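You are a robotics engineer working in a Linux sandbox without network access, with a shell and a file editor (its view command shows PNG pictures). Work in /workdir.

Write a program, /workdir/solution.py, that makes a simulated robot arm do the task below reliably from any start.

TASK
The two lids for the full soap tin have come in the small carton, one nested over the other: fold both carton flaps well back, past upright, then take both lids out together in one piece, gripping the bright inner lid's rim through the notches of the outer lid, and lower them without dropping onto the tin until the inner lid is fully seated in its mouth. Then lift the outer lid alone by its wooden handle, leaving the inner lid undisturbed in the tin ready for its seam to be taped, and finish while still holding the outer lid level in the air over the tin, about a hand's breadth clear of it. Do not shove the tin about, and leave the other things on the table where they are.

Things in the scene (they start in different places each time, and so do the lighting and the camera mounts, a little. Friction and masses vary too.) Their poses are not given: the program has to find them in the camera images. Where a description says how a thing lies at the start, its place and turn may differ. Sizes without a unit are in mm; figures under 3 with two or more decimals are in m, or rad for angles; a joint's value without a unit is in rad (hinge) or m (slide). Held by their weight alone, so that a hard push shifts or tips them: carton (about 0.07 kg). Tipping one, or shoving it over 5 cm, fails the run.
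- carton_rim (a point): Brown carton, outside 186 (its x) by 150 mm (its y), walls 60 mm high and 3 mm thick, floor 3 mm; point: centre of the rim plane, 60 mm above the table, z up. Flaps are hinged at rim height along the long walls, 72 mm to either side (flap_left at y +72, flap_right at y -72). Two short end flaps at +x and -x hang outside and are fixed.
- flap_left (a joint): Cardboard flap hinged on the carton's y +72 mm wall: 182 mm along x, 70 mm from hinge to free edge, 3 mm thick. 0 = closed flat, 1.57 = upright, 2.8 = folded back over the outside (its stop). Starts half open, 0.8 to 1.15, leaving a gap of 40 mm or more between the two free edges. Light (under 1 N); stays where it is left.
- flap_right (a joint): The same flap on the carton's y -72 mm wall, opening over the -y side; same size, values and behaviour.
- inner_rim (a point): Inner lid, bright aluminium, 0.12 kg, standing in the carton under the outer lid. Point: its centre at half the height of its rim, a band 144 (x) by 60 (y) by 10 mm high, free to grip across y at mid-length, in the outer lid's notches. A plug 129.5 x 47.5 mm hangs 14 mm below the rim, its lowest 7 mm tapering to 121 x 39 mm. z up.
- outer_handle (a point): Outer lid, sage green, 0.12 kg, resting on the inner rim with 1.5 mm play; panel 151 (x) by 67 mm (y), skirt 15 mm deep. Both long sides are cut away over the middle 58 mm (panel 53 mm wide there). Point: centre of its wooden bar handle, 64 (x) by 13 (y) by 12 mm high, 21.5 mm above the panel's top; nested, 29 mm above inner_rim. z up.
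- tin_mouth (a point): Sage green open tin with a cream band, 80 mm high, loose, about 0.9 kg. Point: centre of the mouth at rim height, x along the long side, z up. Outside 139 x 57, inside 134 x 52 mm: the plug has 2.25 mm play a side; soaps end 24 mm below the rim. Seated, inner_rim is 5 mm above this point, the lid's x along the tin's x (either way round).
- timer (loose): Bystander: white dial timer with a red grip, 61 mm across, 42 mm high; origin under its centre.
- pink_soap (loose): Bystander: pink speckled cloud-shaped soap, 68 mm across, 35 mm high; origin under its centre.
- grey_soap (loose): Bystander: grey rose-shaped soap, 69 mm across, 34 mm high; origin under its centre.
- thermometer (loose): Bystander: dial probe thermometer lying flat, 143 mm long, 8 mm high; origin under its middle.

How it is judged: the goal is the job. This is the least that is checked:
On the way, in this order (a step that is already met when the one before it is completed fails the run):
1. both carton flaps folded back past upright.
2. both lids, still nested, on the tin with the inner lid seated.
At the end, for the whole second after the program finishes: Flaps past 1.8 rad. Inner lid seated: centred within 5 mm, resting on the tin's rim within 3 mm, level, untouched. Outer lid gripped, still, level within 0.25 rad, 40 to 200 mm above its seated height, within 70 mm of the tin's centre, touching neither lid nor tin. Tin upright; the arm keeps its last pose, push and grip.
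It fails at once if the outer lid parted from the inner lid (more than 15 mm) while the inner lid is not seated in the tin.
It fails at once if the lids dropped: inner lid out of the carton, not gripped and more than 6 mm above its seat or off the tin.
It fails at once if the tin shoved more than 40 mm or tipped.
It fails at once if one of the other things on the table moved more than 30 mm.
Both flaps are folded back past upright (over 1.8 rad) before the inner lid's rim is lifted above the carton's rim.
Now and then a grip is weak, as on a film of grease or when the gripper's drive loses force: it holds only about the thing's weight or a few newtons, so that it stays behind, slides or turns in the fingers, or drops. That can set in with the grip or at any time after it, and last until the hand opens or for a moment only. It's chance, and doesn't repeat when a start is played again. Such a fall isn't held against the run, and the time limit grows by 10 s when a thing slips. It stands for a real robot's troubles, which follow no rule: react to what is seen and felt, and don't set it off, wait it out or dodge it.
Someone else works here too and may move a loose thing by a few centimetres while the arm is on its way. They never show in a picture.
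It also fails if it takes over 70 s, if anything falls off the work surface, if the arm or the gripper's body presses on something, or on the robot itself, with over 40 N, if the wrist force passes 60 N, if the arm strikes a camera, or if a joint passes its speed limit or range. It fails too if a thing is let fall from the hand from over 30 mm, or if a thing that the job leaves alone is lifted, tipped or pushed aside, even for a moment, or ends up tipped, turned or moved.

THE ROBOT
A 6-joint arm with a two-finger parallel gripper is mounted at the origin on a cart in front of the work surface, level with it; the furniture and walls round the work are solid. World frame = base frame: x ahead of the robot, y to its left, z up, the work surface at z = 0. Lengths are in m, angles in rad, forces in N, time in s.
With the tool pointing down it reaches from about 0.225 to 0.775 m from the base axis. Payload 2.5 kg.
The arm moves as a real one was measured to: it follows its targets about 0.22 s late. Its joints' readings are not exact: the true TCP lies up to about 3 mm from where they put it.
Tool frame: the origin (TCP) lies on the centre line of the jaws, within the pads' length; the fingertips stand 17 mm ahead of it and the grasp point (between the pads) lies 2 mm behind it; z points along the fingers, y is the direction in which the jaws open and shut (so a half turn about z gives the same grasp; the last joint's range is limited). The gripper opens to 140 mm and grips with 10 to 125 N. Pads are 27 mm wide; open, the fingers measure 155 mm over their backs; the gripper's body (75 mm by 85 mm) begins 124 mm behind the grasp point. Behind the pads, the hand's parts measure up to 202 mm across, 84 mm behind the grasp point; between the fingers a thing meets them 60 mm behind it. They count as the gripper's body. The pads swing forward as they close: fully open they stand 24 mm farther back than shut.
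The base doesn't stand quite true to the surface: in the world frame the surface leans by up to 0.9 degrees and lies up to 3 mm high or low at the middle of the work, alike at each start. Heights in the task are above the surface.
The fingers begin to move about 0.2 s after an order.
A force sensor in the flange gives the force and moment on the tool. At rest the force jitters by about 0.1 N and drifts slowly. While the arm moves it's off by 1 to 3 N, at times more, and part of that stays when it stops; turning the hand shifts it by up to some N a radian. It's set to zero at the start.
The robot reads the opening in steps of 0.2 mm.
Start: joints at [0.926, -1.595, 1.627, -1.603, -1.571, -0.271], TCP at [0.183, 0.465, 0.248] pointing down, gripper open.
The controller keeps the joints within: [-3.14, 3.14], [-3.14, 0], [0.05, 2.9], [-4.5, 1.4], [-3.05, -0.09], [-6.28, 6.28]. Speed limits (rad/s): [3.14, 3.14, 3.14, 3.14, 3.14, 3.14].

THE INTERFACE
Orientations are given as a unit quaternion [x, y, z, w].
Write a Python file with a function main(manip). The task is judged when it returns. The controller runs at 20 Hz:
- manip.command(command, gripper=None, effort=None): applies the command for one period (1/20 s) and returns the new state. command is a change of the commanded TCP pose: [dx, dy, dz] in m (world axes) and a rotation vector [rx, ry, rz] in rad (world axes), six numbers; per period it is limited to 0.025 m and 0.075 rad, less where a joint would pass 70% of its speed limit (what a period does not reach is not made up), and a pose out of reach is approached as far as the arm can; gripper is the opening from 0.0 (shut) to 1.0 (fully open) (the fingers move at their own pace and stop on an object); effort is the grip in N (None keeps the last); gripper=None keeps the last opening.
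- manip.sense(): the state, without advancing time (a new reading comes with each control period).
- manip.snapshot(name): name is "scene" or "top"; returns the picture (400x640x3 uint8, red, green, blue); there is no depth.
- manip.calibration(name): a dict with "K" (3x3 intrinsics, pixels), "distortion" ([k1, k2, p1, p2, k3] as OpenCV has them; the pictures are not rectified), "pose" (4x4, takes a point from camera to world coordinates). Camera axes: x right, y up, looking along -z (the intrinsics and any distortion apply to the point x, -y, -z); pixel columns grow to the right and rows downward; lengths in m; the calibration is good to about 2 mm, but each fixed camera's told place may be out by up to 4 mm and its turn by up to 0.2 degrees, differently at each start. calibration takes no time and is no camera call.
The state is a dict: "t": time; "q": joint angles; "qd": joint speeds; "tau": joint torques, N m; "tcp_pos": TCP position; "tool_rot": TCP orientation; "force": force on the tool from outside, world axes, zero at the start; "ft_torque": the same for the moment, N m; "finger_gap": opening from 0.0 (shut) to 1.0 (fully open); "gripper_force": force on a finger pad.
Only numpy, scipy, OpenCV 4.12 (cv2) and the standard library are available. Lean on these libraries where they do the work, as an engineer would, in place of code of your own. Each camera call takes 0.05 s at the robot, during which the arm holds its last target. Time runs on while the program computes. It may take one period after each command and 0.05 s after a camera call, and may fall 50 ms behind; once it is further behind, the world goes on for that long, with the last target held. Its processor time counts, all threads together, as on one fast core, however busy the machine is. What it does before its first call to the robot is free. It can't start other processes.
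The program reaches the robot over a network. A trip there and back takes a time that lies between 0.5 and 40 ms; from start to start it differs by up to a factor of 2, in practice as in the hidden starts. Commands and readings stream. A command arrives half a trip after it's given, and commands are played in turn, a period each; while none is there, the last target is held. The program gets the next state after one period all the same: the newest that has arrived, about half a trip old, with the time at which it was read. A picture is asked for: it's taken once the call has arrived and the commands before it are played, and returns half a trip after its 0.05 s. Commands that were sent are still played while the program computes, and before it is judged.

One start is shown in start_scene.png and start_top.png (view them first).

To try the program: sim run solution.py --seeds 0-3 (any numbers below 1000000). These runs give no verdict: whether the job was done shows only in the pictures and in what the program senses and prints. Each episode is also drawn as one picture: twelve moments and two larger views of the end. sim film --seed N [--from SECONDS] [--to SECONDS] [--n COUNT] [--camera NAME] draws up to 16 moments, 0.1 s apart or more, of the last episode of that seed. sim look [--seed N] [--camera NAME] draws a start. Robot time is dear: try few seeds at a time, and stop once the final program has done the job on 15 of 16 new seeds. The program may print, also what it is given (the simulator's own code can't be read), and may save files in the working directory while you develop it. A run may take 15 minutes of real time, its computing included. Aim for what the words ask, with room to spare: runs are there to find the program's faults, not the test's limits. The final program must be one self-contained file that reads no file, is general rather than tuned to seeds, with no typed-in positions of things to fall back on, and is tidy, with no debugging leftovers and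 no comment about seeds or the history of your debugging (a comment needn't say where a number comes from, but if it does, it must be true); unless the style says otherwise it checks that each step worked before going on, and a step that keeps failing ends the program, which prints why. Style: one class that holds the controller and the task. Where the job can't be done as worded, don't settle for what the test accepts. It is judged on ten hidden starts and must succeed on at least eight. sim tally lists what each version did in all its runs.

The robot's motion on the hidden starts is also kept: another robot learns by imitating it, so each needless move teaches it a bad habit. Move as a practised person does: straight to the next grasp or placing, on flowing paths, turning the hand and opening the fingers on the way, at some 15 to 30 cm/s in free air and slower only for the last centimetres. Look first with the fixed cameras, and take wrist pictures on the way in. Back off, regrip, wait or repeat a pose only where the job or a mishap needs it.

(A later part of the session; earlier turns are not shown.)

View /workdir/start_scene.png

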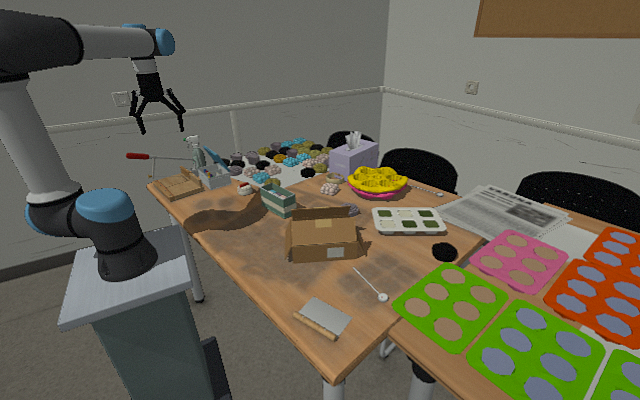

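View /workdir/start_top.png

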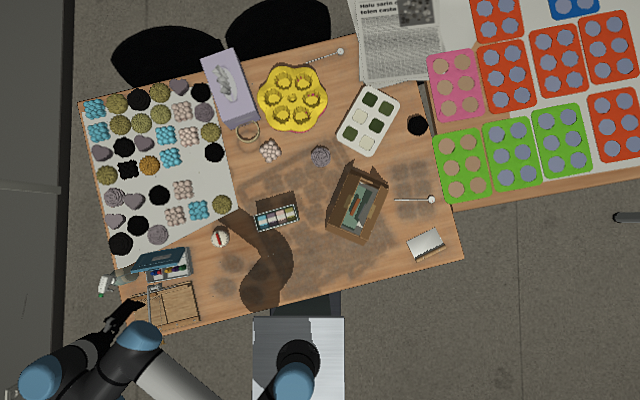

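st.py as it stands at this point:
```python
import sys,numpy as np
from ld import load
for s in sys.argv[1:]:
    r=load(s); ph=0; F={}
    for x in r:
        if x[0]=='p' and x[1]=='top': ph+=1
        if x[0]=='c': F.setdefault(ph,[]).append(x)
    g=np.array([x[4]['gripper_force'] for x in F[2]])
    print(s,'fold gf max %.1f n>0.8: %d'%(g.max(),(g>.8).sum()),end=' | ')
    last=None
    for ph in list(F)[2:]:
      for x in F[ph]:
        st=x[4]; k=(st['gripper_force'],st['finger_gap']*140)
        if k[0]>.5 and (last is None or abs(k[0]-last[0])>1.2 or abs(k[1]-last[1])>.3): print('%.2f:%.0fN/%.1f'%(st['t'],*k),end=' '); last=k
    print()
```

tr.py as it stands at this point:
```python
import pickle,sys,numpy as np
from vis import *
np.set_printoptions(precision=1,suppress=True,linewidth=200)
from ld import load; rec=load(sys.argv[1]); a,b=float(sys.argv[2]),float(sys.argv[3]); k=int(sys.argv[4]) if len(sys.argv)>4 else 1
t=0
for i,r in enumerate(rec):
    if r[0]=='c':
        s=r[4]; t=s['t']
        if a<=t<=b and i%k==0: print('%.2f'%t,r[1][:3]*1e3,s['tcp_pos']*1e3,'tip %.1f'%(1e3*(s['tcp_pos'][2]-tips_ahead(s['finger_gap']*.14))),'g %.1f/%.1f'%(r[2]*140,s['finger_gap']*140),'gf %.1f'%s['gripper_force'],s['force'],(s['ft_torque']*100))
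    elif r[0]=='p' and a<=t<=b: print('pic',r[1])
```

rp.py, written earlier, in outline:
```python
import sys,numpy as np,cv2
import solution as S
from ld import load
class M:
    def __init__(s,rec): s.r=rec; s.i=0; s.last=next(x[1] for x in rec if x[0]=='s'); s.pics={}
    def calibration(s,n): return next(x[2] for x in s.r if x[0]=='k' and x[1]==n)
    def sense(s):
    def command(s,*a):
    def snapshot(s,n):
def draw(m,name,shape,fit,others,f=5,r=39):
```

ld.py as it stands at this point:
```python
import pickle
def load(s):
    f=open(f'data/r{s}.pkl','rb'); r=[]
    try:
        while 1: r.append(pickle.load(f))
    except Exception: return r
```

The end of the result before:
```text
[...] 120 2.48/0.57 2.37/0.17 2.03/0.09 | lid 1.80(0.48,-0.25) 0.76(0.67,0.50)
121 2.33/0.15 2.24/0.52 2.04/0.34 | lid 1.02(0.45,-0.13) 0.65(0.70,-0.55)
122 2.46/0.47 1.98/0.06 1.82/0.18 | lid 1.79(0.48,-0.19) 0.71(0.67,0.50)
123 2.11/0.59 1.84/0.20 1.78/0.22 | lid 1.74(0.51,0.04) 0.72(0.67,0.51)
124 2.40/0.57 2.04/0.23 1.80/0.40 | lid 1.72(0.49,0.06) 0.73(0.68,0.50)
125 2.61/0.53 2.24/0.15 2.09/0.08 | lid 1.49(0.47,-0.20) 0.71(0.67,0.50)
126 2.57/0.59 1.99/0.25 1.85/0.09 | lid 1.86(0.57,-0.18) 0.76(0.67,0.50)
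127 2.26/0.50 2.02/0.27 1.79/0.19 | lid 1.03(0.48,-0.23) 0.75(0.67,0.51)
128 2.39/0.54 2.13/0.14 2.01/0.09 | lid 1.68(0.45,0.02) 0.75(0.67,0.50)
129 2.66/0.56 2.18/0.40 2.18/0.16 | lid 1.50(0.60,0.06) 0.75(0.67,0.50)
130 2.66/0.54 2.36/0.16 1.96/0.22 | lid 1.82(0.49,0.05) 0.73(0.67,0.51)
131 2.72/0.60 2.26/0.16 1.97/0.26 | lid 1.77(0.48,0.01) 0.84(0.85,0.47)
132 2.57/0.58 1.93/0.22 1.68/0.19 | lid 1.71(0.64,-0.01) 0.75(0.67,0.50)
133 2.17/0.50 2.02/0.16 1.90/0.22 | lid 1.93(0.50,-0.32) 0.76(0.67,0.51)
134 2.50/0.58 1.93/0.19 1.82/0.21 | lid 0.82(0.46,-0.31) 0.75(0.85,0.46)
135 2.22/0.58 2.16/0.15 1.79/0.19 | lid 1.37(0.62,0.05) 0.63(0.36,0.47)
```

```bash
cd /workdir; python3 st.py 15 16 18 20 21 22 23 24 25; python3 tr.py 16 11.3 12.8; echo; python3 tr.py 22 7.5 9.6; echo; python3 tr.py 22 16.6 18.2; sim tally | tail -2
```

```text
15 fold gf max 0.5 n>0.8: 0 | 8.00:2N/65.9 8.05:19N/59.1 13.93:27N/11.6 
16 fold gf max 0.6 n>0.8: 0 | 7.57:2N/63.7 7.62:20N/59.1 13.54:26N/11.6 
18 fold gf max 0.9 n>0.8: 1 | 7.84:1N/65.9 7.89:19N/58.9 14.07:27N/11.6 
20 fold gf max 0.7 n>0.8: 0 | 7.95:19N/59.1 13.93:27N/11.6 
21 fold gf max 0.5 n>0.8: 0 | 8.46:20N/58.9 14.63:26N/11.6 
22 fold gf max 0.7 n>0.8: 0 | 7.55:2N/63.7 7.60:19N/59.1 7.85:11N/59.4 7.90:10N/59.5 8.10:8N/59.5 8.15:6N/59.5 10.37:19N/59.1 16.84:27N/11.6 17.09:11N/12.4 17.14:5N/12.7 17.39:4N/12.7 17.49:2N/12.7 19.52:1N/15.8 19.57:25N/11.8 
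23 fold gf max 0.7 n>0.8: 0 | 8.75:1N/63.7 8.80:20N/59.1 15.33:26N/11.6 
24 fold gf max 0.6 n>0.8: 0 | 7.63:19N/59.1 13.91:27N/11.6 
25 fold gf max 0.7 n>0.8: 0 | 8.41:1N/63.7 8.46:19N/59.1 14.82:28N/11.6 
11.34 [ 0.   0.  -1.1] [ 583.5 -282.5  115.9] tip 101.8 g 55.5/58.9 gf 18.8 [-3.9  7.3 -2.7] [ 30.1  20.3 -19.9]
11.39 [ 0.   0.  -1.1] [ 583.4 -282.4  114.4] tip 100.3 g 55.5/58.9 gf 18.8 [-4.   7.2 -2.6] [ 29.8  19.5 -18.6]
11.44 [ 0.   0.  -1.1] [ 583.4 -282.4  113. ] tip 98.9 g 55.5/58.9 gf 18.8 [-4.6  7.  -2.4] [ 29.   20.5 -19.5]
11.49 [ 0.   0.  -1.1] [ 583.4 -282.4  111.8] tip 97.7 g 55.5/58.9 gf 18.8 [-4.3  6.8 -2.3] [ 29.   21.9 -18.2]
11.54 [ 0.   0.  -1.1] [ 583.4 -282.4  110.6] tip 96.5 g 55.5/58.9 gf 18.8 [-4.2  6.9 -1.7] [ 28.4  21.3 -17.8]
11.59 [ 0.   0.  -1.1] [ 583.4 -282.4  109.4] tip 95.4 g 55.5/58.9 gf 18.8 [-4.6  6.9 -2.2] [ 29.6  20.7 -19.1]
11.64 [ 0.   0.  -1.1] [ 583.4 -282.4  108.3] tip 94.2 g 55.5/58.9 gf 18.8 [-4.8  6.5 -2.4] [ 29.1  21.6 -17.4]
11.69 [ 0.   0.  -1.1] [ 583.4 -282.4  107.2] tip 93.1 g 55.5/58.9 gf 18.8 [-4.7  6.4 -2.6] [ 28.6  21.3 -17.8]
11.74 [ 0.   0.  -1.1] [ 583.4 -282.4  106.1] tip 92.0 g 55.5/58.9 gf 18.8 [-4.6  6.3 -2.1] [ 28.9  19.7 -16.8]
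11.79 [ 0.   0.  -0.4] [ 583.4 -282.4  104.9] tip 90.9 g 55.5/58.9 gf 18.9 [-4.1  6.6 -2.2] [ 31.4  14.6 -15.3]
11.84 [ 0.   0.  -0.4] [ 583.7 -282.3  104. ] tip 89.9 g 55.5/58.9 gf 19.0 [-1.9  8.   0.7] [ 92.8 -58.1 -16.1]
11.89 [0.1 0.2 3.3] [ 583.8 -282.2  103.2] tip 89.1 g 55.5/58.9 gf 19.0 [-2.5  8.5  0.5] [ 84.7 -47.8 -17.5]
11.94 [0.3 0.1 0. ] [ 583.8 -282.2  102.5] tip 88.4 g 55.5/58.9 gf 19.0 [-2.7  8.4 -0.8] [ 75.3 -40.9 -18.9]
11.99 [ 0.2  0.2 -1.1] [ 583.7 -282.1  102.5] tip 88.4 g 55.5/58.9 gf 18.9 [-3.1  8.  -1.5] [ 65.9 -31.8 -17.7]
12.04 [ 0.1  0.1 -1.1] [ 583.7 -282.1  102.7] tip 88.6 g 55.5/58.9 gf 18.8 [-4.5  7.3 -1.7] [ 42.5   5.5 -18. ]
12.09 [ 0.   0.  -1.1] [ 583.7 -282.1  102.7] tip 88.6 g 55.5/58.9 gf 18.8 [-4.9  6.9 -1.6] [ 32.3  18.6 -18.3]
12.14 [ 0.   0.  -0.4] [ 583.8 -282.1  102.5] tip 88.4 g 55.5/58.9 gf 18.8 [-4.6  7.1 -1.5] [ 35.5  14.1 -18.1]
12.19 [ 0.   0.  -0.4] [ 584.  -282.   102.1] tip 88.0 g 55.5/58.9 gf 18.9 [-4.2  7.7 -1. ] [ 51.2  -4.2 -19.1]
12.24 [ 0.   0.  -0.4] [ 584.2 -281.8  101.6] tip 87.5 g 55.5/58.9 gf 18.9 [-3.7  8.2 -0.2] [ 66.8 -22.7 -17.6]
12.29 [ 0.1  0.1 -0.4] [ 584.3 -281.7  101.2] tip 87.1 g 55.5/58.9 gf 19.0 [-3.1  8.6  0.7] [ 82.5 -39.2 -21.1]
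12.34 [-0.   0.   1.9] [ 584.4 -281.7  100.8] tip 86.7 g 55.5/58.9 gf 18.9 [-3.3  8.1 -0.4] [ 79.6 -39.  -21.9]
12.39 [0. 0. 0.] [ 584.3 -281.6  100.3] tip 86.2 g 74.0/58.9 gf 18.8 [-3.8  7.5 -1.9] [ 60.2 -18.1 -22.4]
12.44 [0. 0. 0.] [ 584.3 -281.5  100.2] tip 86.1 g 74.0/58.9 gf 18.8 [-3.9  7.7 -1.9] [ 60.6 -19.6 -23.8]
12.49 [0. 0. 0.] [ 584.3 -281.5  100.3] tip 86.2 g 74.0/58.9 gf 18.8 [-3.9  7.7 -1.9] [ 57.3 -13.1 -22.7]
12.54 [0. 0. 0.] [ 584.3 -281.5  100.5] tip 86.4 g 74.0/58.9 gf 18.8 [-3.9  7.6 -1.8] [ 55.2  -8.6 -22.3]
12.59 [0. 0. 0.] [ 584.3 -281.6  100.7] tip 87.6 g 74.0/66.8 gf 0.0 [-5.   6.6  0.6] [ 27.5  20.9 -19. ]
12.64 [0.  0.  0.4] [ 584.3 -281.7  100.9] tip 89.0 g 74.0/73.8 gf 0.0 [-5.   6.8  0.3] [ 28.8  20.6 -18.8]
12.69 [0.  0.  1.7] [ 584.3 -281.7  101. ] tip 89.1 g 74.0/73.9 gf 0.0 [-4.9  6.7  0.1] [ 28.9  21.1 -19.2]
12.74 [0.  0.  3.2] [ 584.3 -281.7  101.2] tip 89.3 g 74.0/73.9 gf 0.0 [-4.8  6.6 -0.2] [ 28.1  20.9 -17.6]
12.79 [0.  0.  3.8] [ 584.3 -281.7  101.7] tip 89.8 g 73.7/73.9 gf 0.0 [-4.5  6.6 -0.6] [ 28.1  18.8 -18.6]

7.50 [0. 0. 0.] [522.2  63.   30.1] tip 18.6 g 55.5/76.1 gf 0.0 [ 0.3  3.2 -0.1] [ 6.8 -1.   9.3]
7.55 [0. 0. 0.] [522.2  63.   29.9] tip 16.4 g 55.5/63.7 gf 1.6 [ 2.1 11.7  2. ] [215.1 -67.8  11.5]
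7.60 [0. 0. 0.] [522.4  63.   30. ] tip 15.9 g 55.5/59.1 gf 19.4 [-1.5  3.2  6.7] [22.9 56.5  7. ]
7.65 [0. 0. 0.] [522.4  63.   30. ] tip 15.9 g 55.5/59.1 gf 19.4 [-1.9  3.8  7.1] [24.8 64.1 12. ]
7.70 [0.  0.  0.2] [522.4  63.   30. ] tip 15.9 g 55.5/59.1 gf 19.5 [-2.3  3.7  7.9] [24.8 76.5 12. ]
7.75 [0.  0.  0.4] [522.4  63.   30. ] tip 15.9 g 55.5/59.1 gf 19.5 [-2.2  3.8  7.6] [24.7 75.7 11.9]
7.80 [0.  0.  0.8] [522.4  63.   29.8] tip 15.8 g 55.5/58.9 gf 19.1 [0.6 3.7 2. ] [ 16.3 -16.2  12.4]
7.85 [0.  0.  1.5] [522.3  63.   29.9] tip 15.8 g 55.5/59.4 gf 11.1 [ 0.2  3.  -0.8] [  7.3 -13.9  10.9]
7.90 [0.  0.  2.4] [522.2  63.   30. ] tip 16.0 g 55.5/59.5 gf 9.5 [ 0.4  3.5 -0.4] [16.2 -8.  10.7]
7.95 [0.  0.  3.6] [522.1  63.1  30.6] tip 16.5 g 55.5/59.5 gf 9.0 [ 0.1  3.8 -0.5] [15.8 -5.1 12.4]
8.00 [0. 0. 5.] [522.1  63.1  31.6] tip 17.6 g 55.5/59.5 gf 8.7 [-0.4  3.7 -0.7] [16.1 -4.7 11.6]
8.05 [0.  0.  6.3] [522.1  63.1  33.3] tip 19.3 g 55.5/59.5 gf 8.4 [ 0.4  3.7 -0.8] [15.7 -4.4 10. ]
8.10 [0.  0.  7.6] [522.1  63.1  35.9] tip 21.9 g 55.5/59.5 gf 7.6 [-0.   3.  -1.1] [13.6 -2.4  9.3]
8.15 [0.  0.  8.6] [522.1  63.1  39.5] tip 25.5 g 55.5/59.5 gf 5.6 [ 0.1  3.5 -0.9] [10.6  0.4  9.8]
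8.20 [0.  0.  9.3] [522.2  63.   44.2] tip 29.7 g 55.5/55.8 gf 0.0 [-0.   3.  -0.3] [ 6.  -1.   9.3]
8.25 [0. 0. 0.] [522.3  63.   50. ] tip 35.5 g 84.0/55.5 gf 0.0 [0.7 3.9 0. ] [ 6.9 -0.6 10.4]
8.30 [0. 0. 0.] [522.6  63.   56.5] tip 42.0 g 84.0/55.5 gf 0.0 [0.8 2.7 0.7] [ 7.9 -2.3  9.4]
8.35 [0. 0. 0.] [522.8  63.   62.2] tip 47.7 g 84.0/55.5 gf 0.0 [0.3 2.9 0.1] [ 6.4  0.9 10.3]
8.40 [0. 0. 0.] [522.8  63.   66.4] tip 52.0 g 84.0/55.5 gf 0.0 [0.1 3.2 0.6] [5.9 0.4 9.8]
8.45 [0. 0. 0.] [522.8  63.   69.4] tip 55.9 g 84.0/63.4 gf 0.0 [-0.3  3.4 -0.2] [ 5.6  2.6 10.6]
8.50 [0. 0. 0.] [522.7  63.   71.4] tip 59.8 g 84.0/75.8 gf 0.0 [-0.1  2.8 -0.2] [4.5 1.9 8.6]
8.55 [ 0.  -0.   0.3] [522.6  63.   72.7] tip 62.5 g 84.0/83.5 gf 0.0 [-0.2  2.8 -0.2] [5.8 0.9 9. ]
8.60 [ 0.  -0.   1.2] [522.6  63.   73.6] tip 63.5 g 84.0/84.0 gf 0.0 [-0.   3.1 -0. ] [ 5.4 -0.7  8.5]
8.65 [ 0.  -0.   2.6] [522.5  63.   74.2] tip 64.1 g 84.0/84.0 gf 0.0 [ 0.3  2.9 -0.4] [ 5.  -0.   8.2]
8.70 [ 0.1 -0.   3.7] [522.4  63.   75. ] tip 64.9 g 84.0/84.0 gf 0.0 [-0.2  2.6 -0.5] [5.4 1.  8.4]
8.75 [ 0.1 -0.   3.9] [522.4  63.   76.1] tip 66.0 g 84.0/84.0 gf 0.0 [-0.5  3.5 -0.6] [ 7.2  0.4 11.4]
8.80 [ 0.1 -0.   3. ] [522.4  63.   77.8] tip 67.7 g 84.0/84.0 gf 0.0 [ 0.   3.4 -0.3] [ 7.5  0.8 11. ]
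8.85 [ 0.  -0.   1.6] [522.5  63.   80.1] tip 70.0 g 84.0/84.0 gf 0.0 [0.1 2.8 0.4] [ 5.8 -0.1  8.6]
8.90 [ 0.  -0.   0.5] [522.5  63.   82.8] tip 72.7 g 84.0/84.0 gf 0.0 [-0.   2.6  0.2] [ 6.4 -0.1  9.1]
8.95 [ 0.  -0.   0.1] [522.7  63.   85.3] tip 75.2 g 84.0/84.0 gf 0.0 [0.9 3.6 0.2] [ 8.3 -2.  11.2]
pic top
pic scene
9.12 [-0.  -0.1 -0.3] [522.8  63.   90.3] tip 80.2 g 84.0/84.0 gf 0.0 [0.4 3.2 0.3] [ 6.9 -0.1  9.3]
9.17 [-0.1 -0.3 -1.2] [522.7  63.   90.9] tip 80.8 g 84.0/84.0 gf 0.0 [0.4 3.8 0.3] [ 7.3 -0.5 10.9]
9.22 [-0.3 -0.6 -2.7] [522.7  63.   91.2] tip 81.1 g 84.0/84.0 gf 0.0 [0.6 3.5 0.4] [ 7.1 -0.7  9.9]
9.27 [-0.4 -0.8 -4.5] [522.7  62.9  91.2] tip 81.1 g 84.0/84.0 gf 0.0 [ 0.4  3.4 -0.1] [7.7 0.3 9.9]
9.32 [-0.4 -0.7 -6. ] [522.7  62.7  90.4] tip 80.3 g 84.0/84.0 gf 0.0 [0.7 3.6 0.3] [ 8.1 -2.8  9.5]
9.37 [-0.3 -0.5 -6.8] [522.5  62.3  88.7] tip 78.6 g 84.0/84.0 gf 0.0 [0.4 3.  0.7] [ 8.6 -0.7  9.7]
9.42 [-0.1 -0.2 -7. ] [522.4  61.9  85.9] tip 75.8 g 84.0/84.0 gf 0.0 [0.8 3.  1.2] [ 7.4 -3.7  8.6]
9.47 [-0.  -0.1 -6.7] [522.2  61.4  81.9] tip 71.8 g 84.0/84.0 gf 0.0 [1.  3.1 1.3] [ 8.1 -4.2  9.3]
9.52 [ 0.   0.  -6.1] [522.   60.9  77. ] tip 66.9 g 84.0/84.0 gf 0.0 [1.1 3.3 0.6] [ 6.2 -1.4 10.3]
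9.57 [ 0.   0.  -5.3] [521.8  60.6  71.5] tip 61.4 g 84.0/84.0 gf 0.0 [0.1 3.4 1. ] [ 6.7 -1.   9.7]

16.64 [0. 0. 0.] [ 483.8 -244.8  117.2] tip 101.2 g 4.0/39.1 gf 0.0 [ 2.8  2.9 -0. ] [ 5.9 -5.8 13.9]
16.69 [0. 0. 0.] [ 483.8 -244.8  117.6] tip 101.4 g 4.0/36.6 gf 0.0 [3.4 2.6 0.1] [ 5.4 -7.4 14. ]
16.74 [0. 0. 0.] [ 483.7 -244.8  117.8] tip 101.2 g 4.0/28.5 gf 0.0 [ 3.5  2.6 -0. ] [ 5.8 -8.6 15. ]
16.79 [0. 0. 0.] [ 483.7 -244.8  117.9] tip 101.0 g 4.0/16.3 gf 0.0 [3.2 2.8 0.2] [ 5.9 -5.8 14.3]
16.84 [0. 0. 0.] [ 483.8 -244.9  118.2] tip 101.2 g 4.0/11.6 gf 27.0 [ 3.1  3.  -0.4] [  4.6 -10.2  14.5]
16.89 [ 0.  -0.   0.1] [ 483.8 -244.8  118.2] tip 101.2 g 4.0/11.6 gf 27.0 [ 3.3  2.8 -0.3] [  3.7 -10.   14.7]
16.94 [ 0.  -0.   0.4] [ 483.7 -244.8  118.2] tip 101.2 g 4.0/11.6 gf 27.0 [ 3.2  2.9 -0.6] [ 4.6 -8.4 16.4]
16.99 [ 0.  -0.   0.9] [ 483.7 -244.8  118.2] tip 101.2 g 4.0/11.6 gf 26.9 [ 3.2  2.6 -1.1] [ 4.7 -7.5 15. ]
17.04 [ 0.  -0.   1.6] [ 483.7 -244.7  118.3] tip 101.3 g 4.0/11.6 gf 26.9 [ 3.   2.8 -1.3] [ 6.9 -5.5 14.6]
17.09 [ 0.  -0.   2.1] [ 483.6 -244.7  118.6] tip 101.6 g 4.0/12.4 gf 10.8 [ 3.1  2.8 -1.2] [ 5.8 -7.1 14. ]
17.14 [ 0.  -0.   2.4] [ 483.7 -244.7  119.2] tip 102.2 g 4.0/12.7 gf 5.0 [ 3.2  2.7 -0.6] [ 4.  -9.7 14.4]
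17.19 [ 0.  -0.   2.7] [ 483.7 -244.7  120.3] tip 103.3 g 4.0/12.7 gf 4.5 [ 3.2  2.6 -0.9] [ 7.8 -2.7 14.8]
17.24 [ 0.  -0.   3.5] [ 483.7 -244.7  121.7] tip 104.7 g 4.0/12.7 gf 4.4 [ 2.9  2.6 -0.3] [ 7.5 -0.7 13.9]
17.29 [ 0.  -0.   4.8] [ 483.7 -244.8  123.5] tip 106.5 g 4.0/12.7 gf 4.2 [ 3.1  2.2 -1. ] [ 8.4 -0.1 15. ]
17.34 [ 0.  -0.   6.3] [ 483.7 -244.8  125.8] tip 108.8 g 4.0/12.7 gf 4.0 [ 3.3  2.8 -0.8] [ 7.5 -0.7 15.8]
17.39 [ 0.  -0.   7.5] [ 483.7 -244.8  128.7] tip 111.7 g 4.0/12.7 gf 3.7 [ 3.2  3.1 -1.7] [ 8.5 -0.6 15.3]
17.44 [ 0.  -0.   8.3] [ 483.7 -244.8  132.5] tip 115.5 g 4.0/12.7 gf 3.3 [ 2.7  2.8 -1.6] [ 8.6 -1.4 16.1]
17.49 [0.  0.  8.5] [ 483.8 -244.8  137.3] tip 120.3 g 4.0/12.7 gf 2.1 [ 2.7  2.3 -1.5] [ 8.1 -1.5 15.7]
17.54 [0.  0.  8.5] [ 483.9 -244.9  143.1] tip 126.1 g 4.0/4.5 gf 0.0 [ 2.8  1.9 -0.6] [ 4.6 -6.2 13.1]
17.59 [0. 0. 0.] [ 484.  -245.   149.7] tip 132.8 g 36.0/4.0 gf 0.0 [ 3.4  2.4 -0.4] [ 5.3 -7.9 15. ]
17.64 [0. 0. 0.] [ 484.1 -245.1  156.7] tip 139.7 g 36.0/4.0 gf 0.0 [4.5 2.7 0.1] [ 6.  -8.4 16.1]
17.69 [0. 0. 0.] [ 484.2 -245.2  162.6] tip 145.6 g 36.0/4.0 gf 0.0 [3.9 2.6 1.1] [ 4.6 -8.9 15.2]
17.74 [0. 0. 0.] [ 484.2 -245.2  166.9] tip 150.0 g 36.0/4.0 gf 0.0 [3.7 2.3 0.5] [ 6.5 -6.5 14.7]
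17.79 [0. 0. 0.] [ 484.1 -245.1  169.9] tip 152.9 g 36.0/11.9 gf 0.0 [3.8 2.4 1.2] [ 4.5 -8.5 15.3]
17.84 [0. 0. 0.] [ 484.1 -245.   172. ] tip 155.2 g 36.0/24.3 gf 0.0 [2.8 2.6 0.6] [ 5.3 -7.2 15. ]
17.89 [ 0.  -0.  -0.2] [ 484.  -245.   173.3] tip 157.0 g 36.0/34.9 gf 0.0 [2.9 2.9 0.4] [ 7.6 -5.9 14.5]
17.94 [ 0.  -0.  -0.5] [ 484.  -245.   174.2] tip 158.0 g 36.0/36.0 gf 0.0 [3.2 3.2 0.1] [ 7.2 -6.3 14.4]
17.99 [ 0.  -0.  -0.9] [ 483.9 -244.9  174.7] tip 158.5 g 36.0/36.0 gf 0.0 [ 3.4  3.2 -0.2] [ 7.4 -6.3 14.8]
18.04 [ 0.1 -0.  -1.1] [ 483.9 -244.9  174.9] tip 158.7 g 36.0/36.0 gf 0.0 [ 3.2  3.  -0. ] [ 6.8 -7.  15.2]
18.09 [ 0.  -0.  -0.9] [ 483.9 -244.9  174.8] tip 158.6 g 36.0/36.0 gf 0.0 [3.2 2.8 0. ] [ 6.5 -7.3 14.8]
18.14 [ 0.  -0.  -0.5] [ 483.9 -245.   174.4] tip 158.2 g 36.0/36.0 gf 0.0 [ 3.2  3.1 -0.5] [ 7.4 -5.9 16. ]
18.19 [ 0.  -0.  -0.2] [ 484.  -245.   173.8] tip 157.6 g 36.0/36.0 gf 0.0 [3.2 3.  0. ] [ 7.2 -6.9 15.4]
pic top
pic scene
version 9, grab.py: 36 runs, on seeds 100-135; peak wrist force 0 N, highest fall 0 mm, largest shift of a thing to be left alone 0 mm
The program as it stands hasn't run.
```

```bash
cd /workdir; sim tally | grep "version 8"; cat > th.py <<'E'
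import sys,io,contextlib,numpy as np,cv2,solution as S
from rp import M,draw
from ld import load
np.set_printoptions(precision=1,suppress=True,linewidth=200)
class Stop(Exception): pass
tiles=[]
def sh(self,expected):
    others=self.arm+S.carton_shape(self.carton)+S.tin_shape(self.tin); o=[]
    R=S.attitude(self.tin)
    for sz in (0,.001,.004):
        f=S.refine(self.views,S.lid_shape,expected,[.005,.005,sz,.01,0,0],self.tin_shift,others); o.append('%s %.2f'%((f.pose-expected)[:3]@R*1e3,f.support))
        if sz==0 and s in show: tiles.append(np.hstack([draw(m,n,S.lid_shape,f,others) for n in('top','scene')])); tiles.append(np.hstack([draw(m,n,S.tin_shape,S.Fit(self.tin,self.tin_shift,0,0),self.arm+S.carton_shape(self.carton)+S.lid_shape(f.pose)+S.inner_shape(f.pose)) for n in('top','scene')]))
    out.append('corr %s tinmove %s | '%(self.correction@R*1e3,(self.tin-t0[0])[:3]@R*1e3)+' | '.join(o)); raise Stop
S.LidTask.see_held_lid=sh
ff=S.LidTask.fold_flaps
def f2(self): t0.append(self.tin.copy()); ff(self)
S.LidTask.fold_flaps=f2
show=sys.argv[1].split(',')
for s in sys.argv[2:]:
    out=[];t0=[];m=M(load(s))
    with contextlib.redirect_stdout(io.StringIO()):
        try: S.main(m)
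        except (IndexError,Stop): pass
    print('%2s'%s,*out)
cv2.imwrite('z.png',np.vstack([np.hstack(tiles[i:i+2]) for i in range(0,len(tiles),2)]))
E
python3 th.py 16,18,25,3 0 1 2 3 4 5 6 7 8 9 10 11 12 13 14 15 16 18 20 21 23 24 25
```

View /workdir/z.png

```text
version 8, dev.py: 13 runs, on seeds 11,15-26; peak wrist force 60 N, highest fall 3 mm, largest shift of a thing to be left alone 4 mm
 0 corr [-1.4 -0.3  0. ] tinmove [ 0.9 -0.8  0. ] | [ 2.1 -0.1  0. ] 0.67 | [ 1.9  0.4 -0.9] 0.68 | [ 1.7  1.  -1.8] 0.69
 1 corr [-1.  -2.6  0. ] tinmove [-0.4 -0.3  0. ] | [2.6 3.4 0. ] 0.78 | [ 2.7  3.4 -0.9] 0.79 | [ 3.2  3.4 -2.6] 0.80
 2 corr [-1.9  3.7  0. ] tinmove [-0.1 -0.2  0. ] | [-2.6  0.6  0. ] 0.81 | [-2.4  0.8 -0.5] 0.81 | [-2.4  1.3 -1.5] 0.80
 3 corr [-1.4  0.9  0. ] tinmove [-0.5  0.1  0. ] | [-3.1 -4.2  0. ] 0.69 | [-2.7 -3.2 -2.3] 0.76 | [-1.6 -1.7 -5. ] 0.78
 4 corr [ 0.6 -0.4  0. ] tinmove [-0.  -0.1  0. ] | [ 2.1 -2.3  0. ] 0.53 | [ 2.3 -1.3 -1. ] 0.55 | [ 2.4 -0.6 -2. ] 0.55
 5 corr [-0.6 -0.8  0. ] tinmove [ 0.2 -0.   0. ] | [-0.4  1.   0. ] 0.80 | [ 0.1  1.4 -1. ] 0.81 | [ 0.7  1.9 -2.1] 0.81
 6 corr [-2.   1.3  0. ] tinmove [ 0.2 -0.2  0. ] | [ 1.3 -3.9  0. ] 0.76 | [ 1.  -3.5 -0.6] 0.76 | [ 0.8 -3.3 -0.9] 0.76
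 7 corr [-0.9 -1.5  0. ] tinmove [-0.  -0.3  0. ] | [  3.1 -10.8   0. ] 0.60 | [ 0.4 -5.6 -3.4] 0.71 | [-1.4 -1.2 -7.5] 0.81
 8 corr [ 0.5 -1.5  0. ] tinmove [-1.1  0.2  0. ] | [-1.7 -0.7  0. ] 0.63 | [-1.7 -0.7 -0.1] 0.63 | [-1.6 -0.7 -0.4] 0.63
 9 corr [-2.6 -3.   0. ] tinmove [-0.  -0.5  0. ] | [-7.2 -2.   0. ] 0.80 | [-7.6 -1.4 -0.7] 0.81 | [-7.9 -0.8 -1.5] 0.80
10 corr [0.7 0.9 0. ] tinmove [-0.5 -0.5  0. ] | [ 0.6 -2.2  0. ] 0.55 | [ 1.1 -1.6 -0.6] 0.55 | [ 1.7 -0.6 -1.4] 0.56
11 corr [ 0.3 -0.1  0. ] tinmove [-0.1 -0.6  0. ] | [-0.3 -7.5  0. ] 0.77 | [-0.2 -6.9 -0.7] 0.77 | [-0.1 -6.5 -1.1] 0.76
12 corr [ 0.1 -2.7  0. ] tinmove [-0.   0.3  0. ] | [ 0.1 -7.   0. ] 0.63 | [ 1.  -5.  -1.1] 0.64 | [ 2.1 -2.9 -2.7] 0.65
13 corr [-0.7  1.1  0. ] tinmove [-0.6 -0.1  0. ] | [-0.5  1.3  0. ] 0.79 | [-0.3  1.4 -0.4] 0.79 | [-0.2  1.5 -1.3] 0.79
14 corr [ 0.3 -0.3  0. ] tinmove [ 0.1 -0.5  0. ] | [ 6.7 -6.1  0. ] 0.62 | [ 4.5 -4.  -2.7] 0.73 | [ 1.  -0.8 -7.3] 0.80
15 corr [ 0.4 -2.2  0. ] tinmove [-0.2 -0.7  0. ] | [-0.9 -1.6  0. ] 0.74 | [-0.5 -0.3 -1.4] 0.77 | [-0.2  0.5 -2.3] 0.78
16 corr [0.9 0.9 0. ] tinmove [-0.2 -0.2  0. ] | [ 4.3 -7.2  0. ] 0.66 | [ 3.4 -3.  -2.1] 0.67 | [ 2.3  0.2 -5.1] 0.71
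18 corr [ 2.5 -0.9  0. ] tinmove [ 0.2 -0.9  0. ] | [-0.   0.8  0. ] 0.61 | [-0.6  2.8 -1.8] 0.66 | [-1.2  3.9 -3.3] 0.66
20 corr [1.3 0.3 0. ] tinmove [0.1 0.1 0. ] | [-2.1 -4.1  0. ] 0.78 | [-2.  -4.  -0.2] 0.78 | [-1.9 -3.9 -0.6] 0.78
21 corr [0.3 1.6 0. ] tinmove [-0.2  0.1  0. ] | [1.  3.5 0. ] 0.60 | [0.6 3.4 0.2] 0.60 | [0.5 3.3 0.5] 0.60
23 corr [-2.2  0.9  0. ] tinmove [-0.1 -1.1  0. ] | [-0.4 -4.8  0. ] 0.62 | [-0.3 -4.7 -0.2] 0.62 | [-0.3 -4.6 -0.3] 0.62
24 corr [ 3.3 -0.5  0. ] tinmove [-0.5  0.2  0. ] | [-7.9 -7.2  0. ] 0.75 | [-8.3 -6.5 -1.1] 0.76 | [-8.5 -6.1 -1.9] 0.76
25 corr [ 1.3 -1.4  0. ] tinmove [ 0.4 -0.1  0. ] | [ 7.9 -7.2  0. ] 0.69 | [ 7.1 -6.5 -1.7] 0.73 | [ 6.6 -5.9 -3. ] 0.74
```

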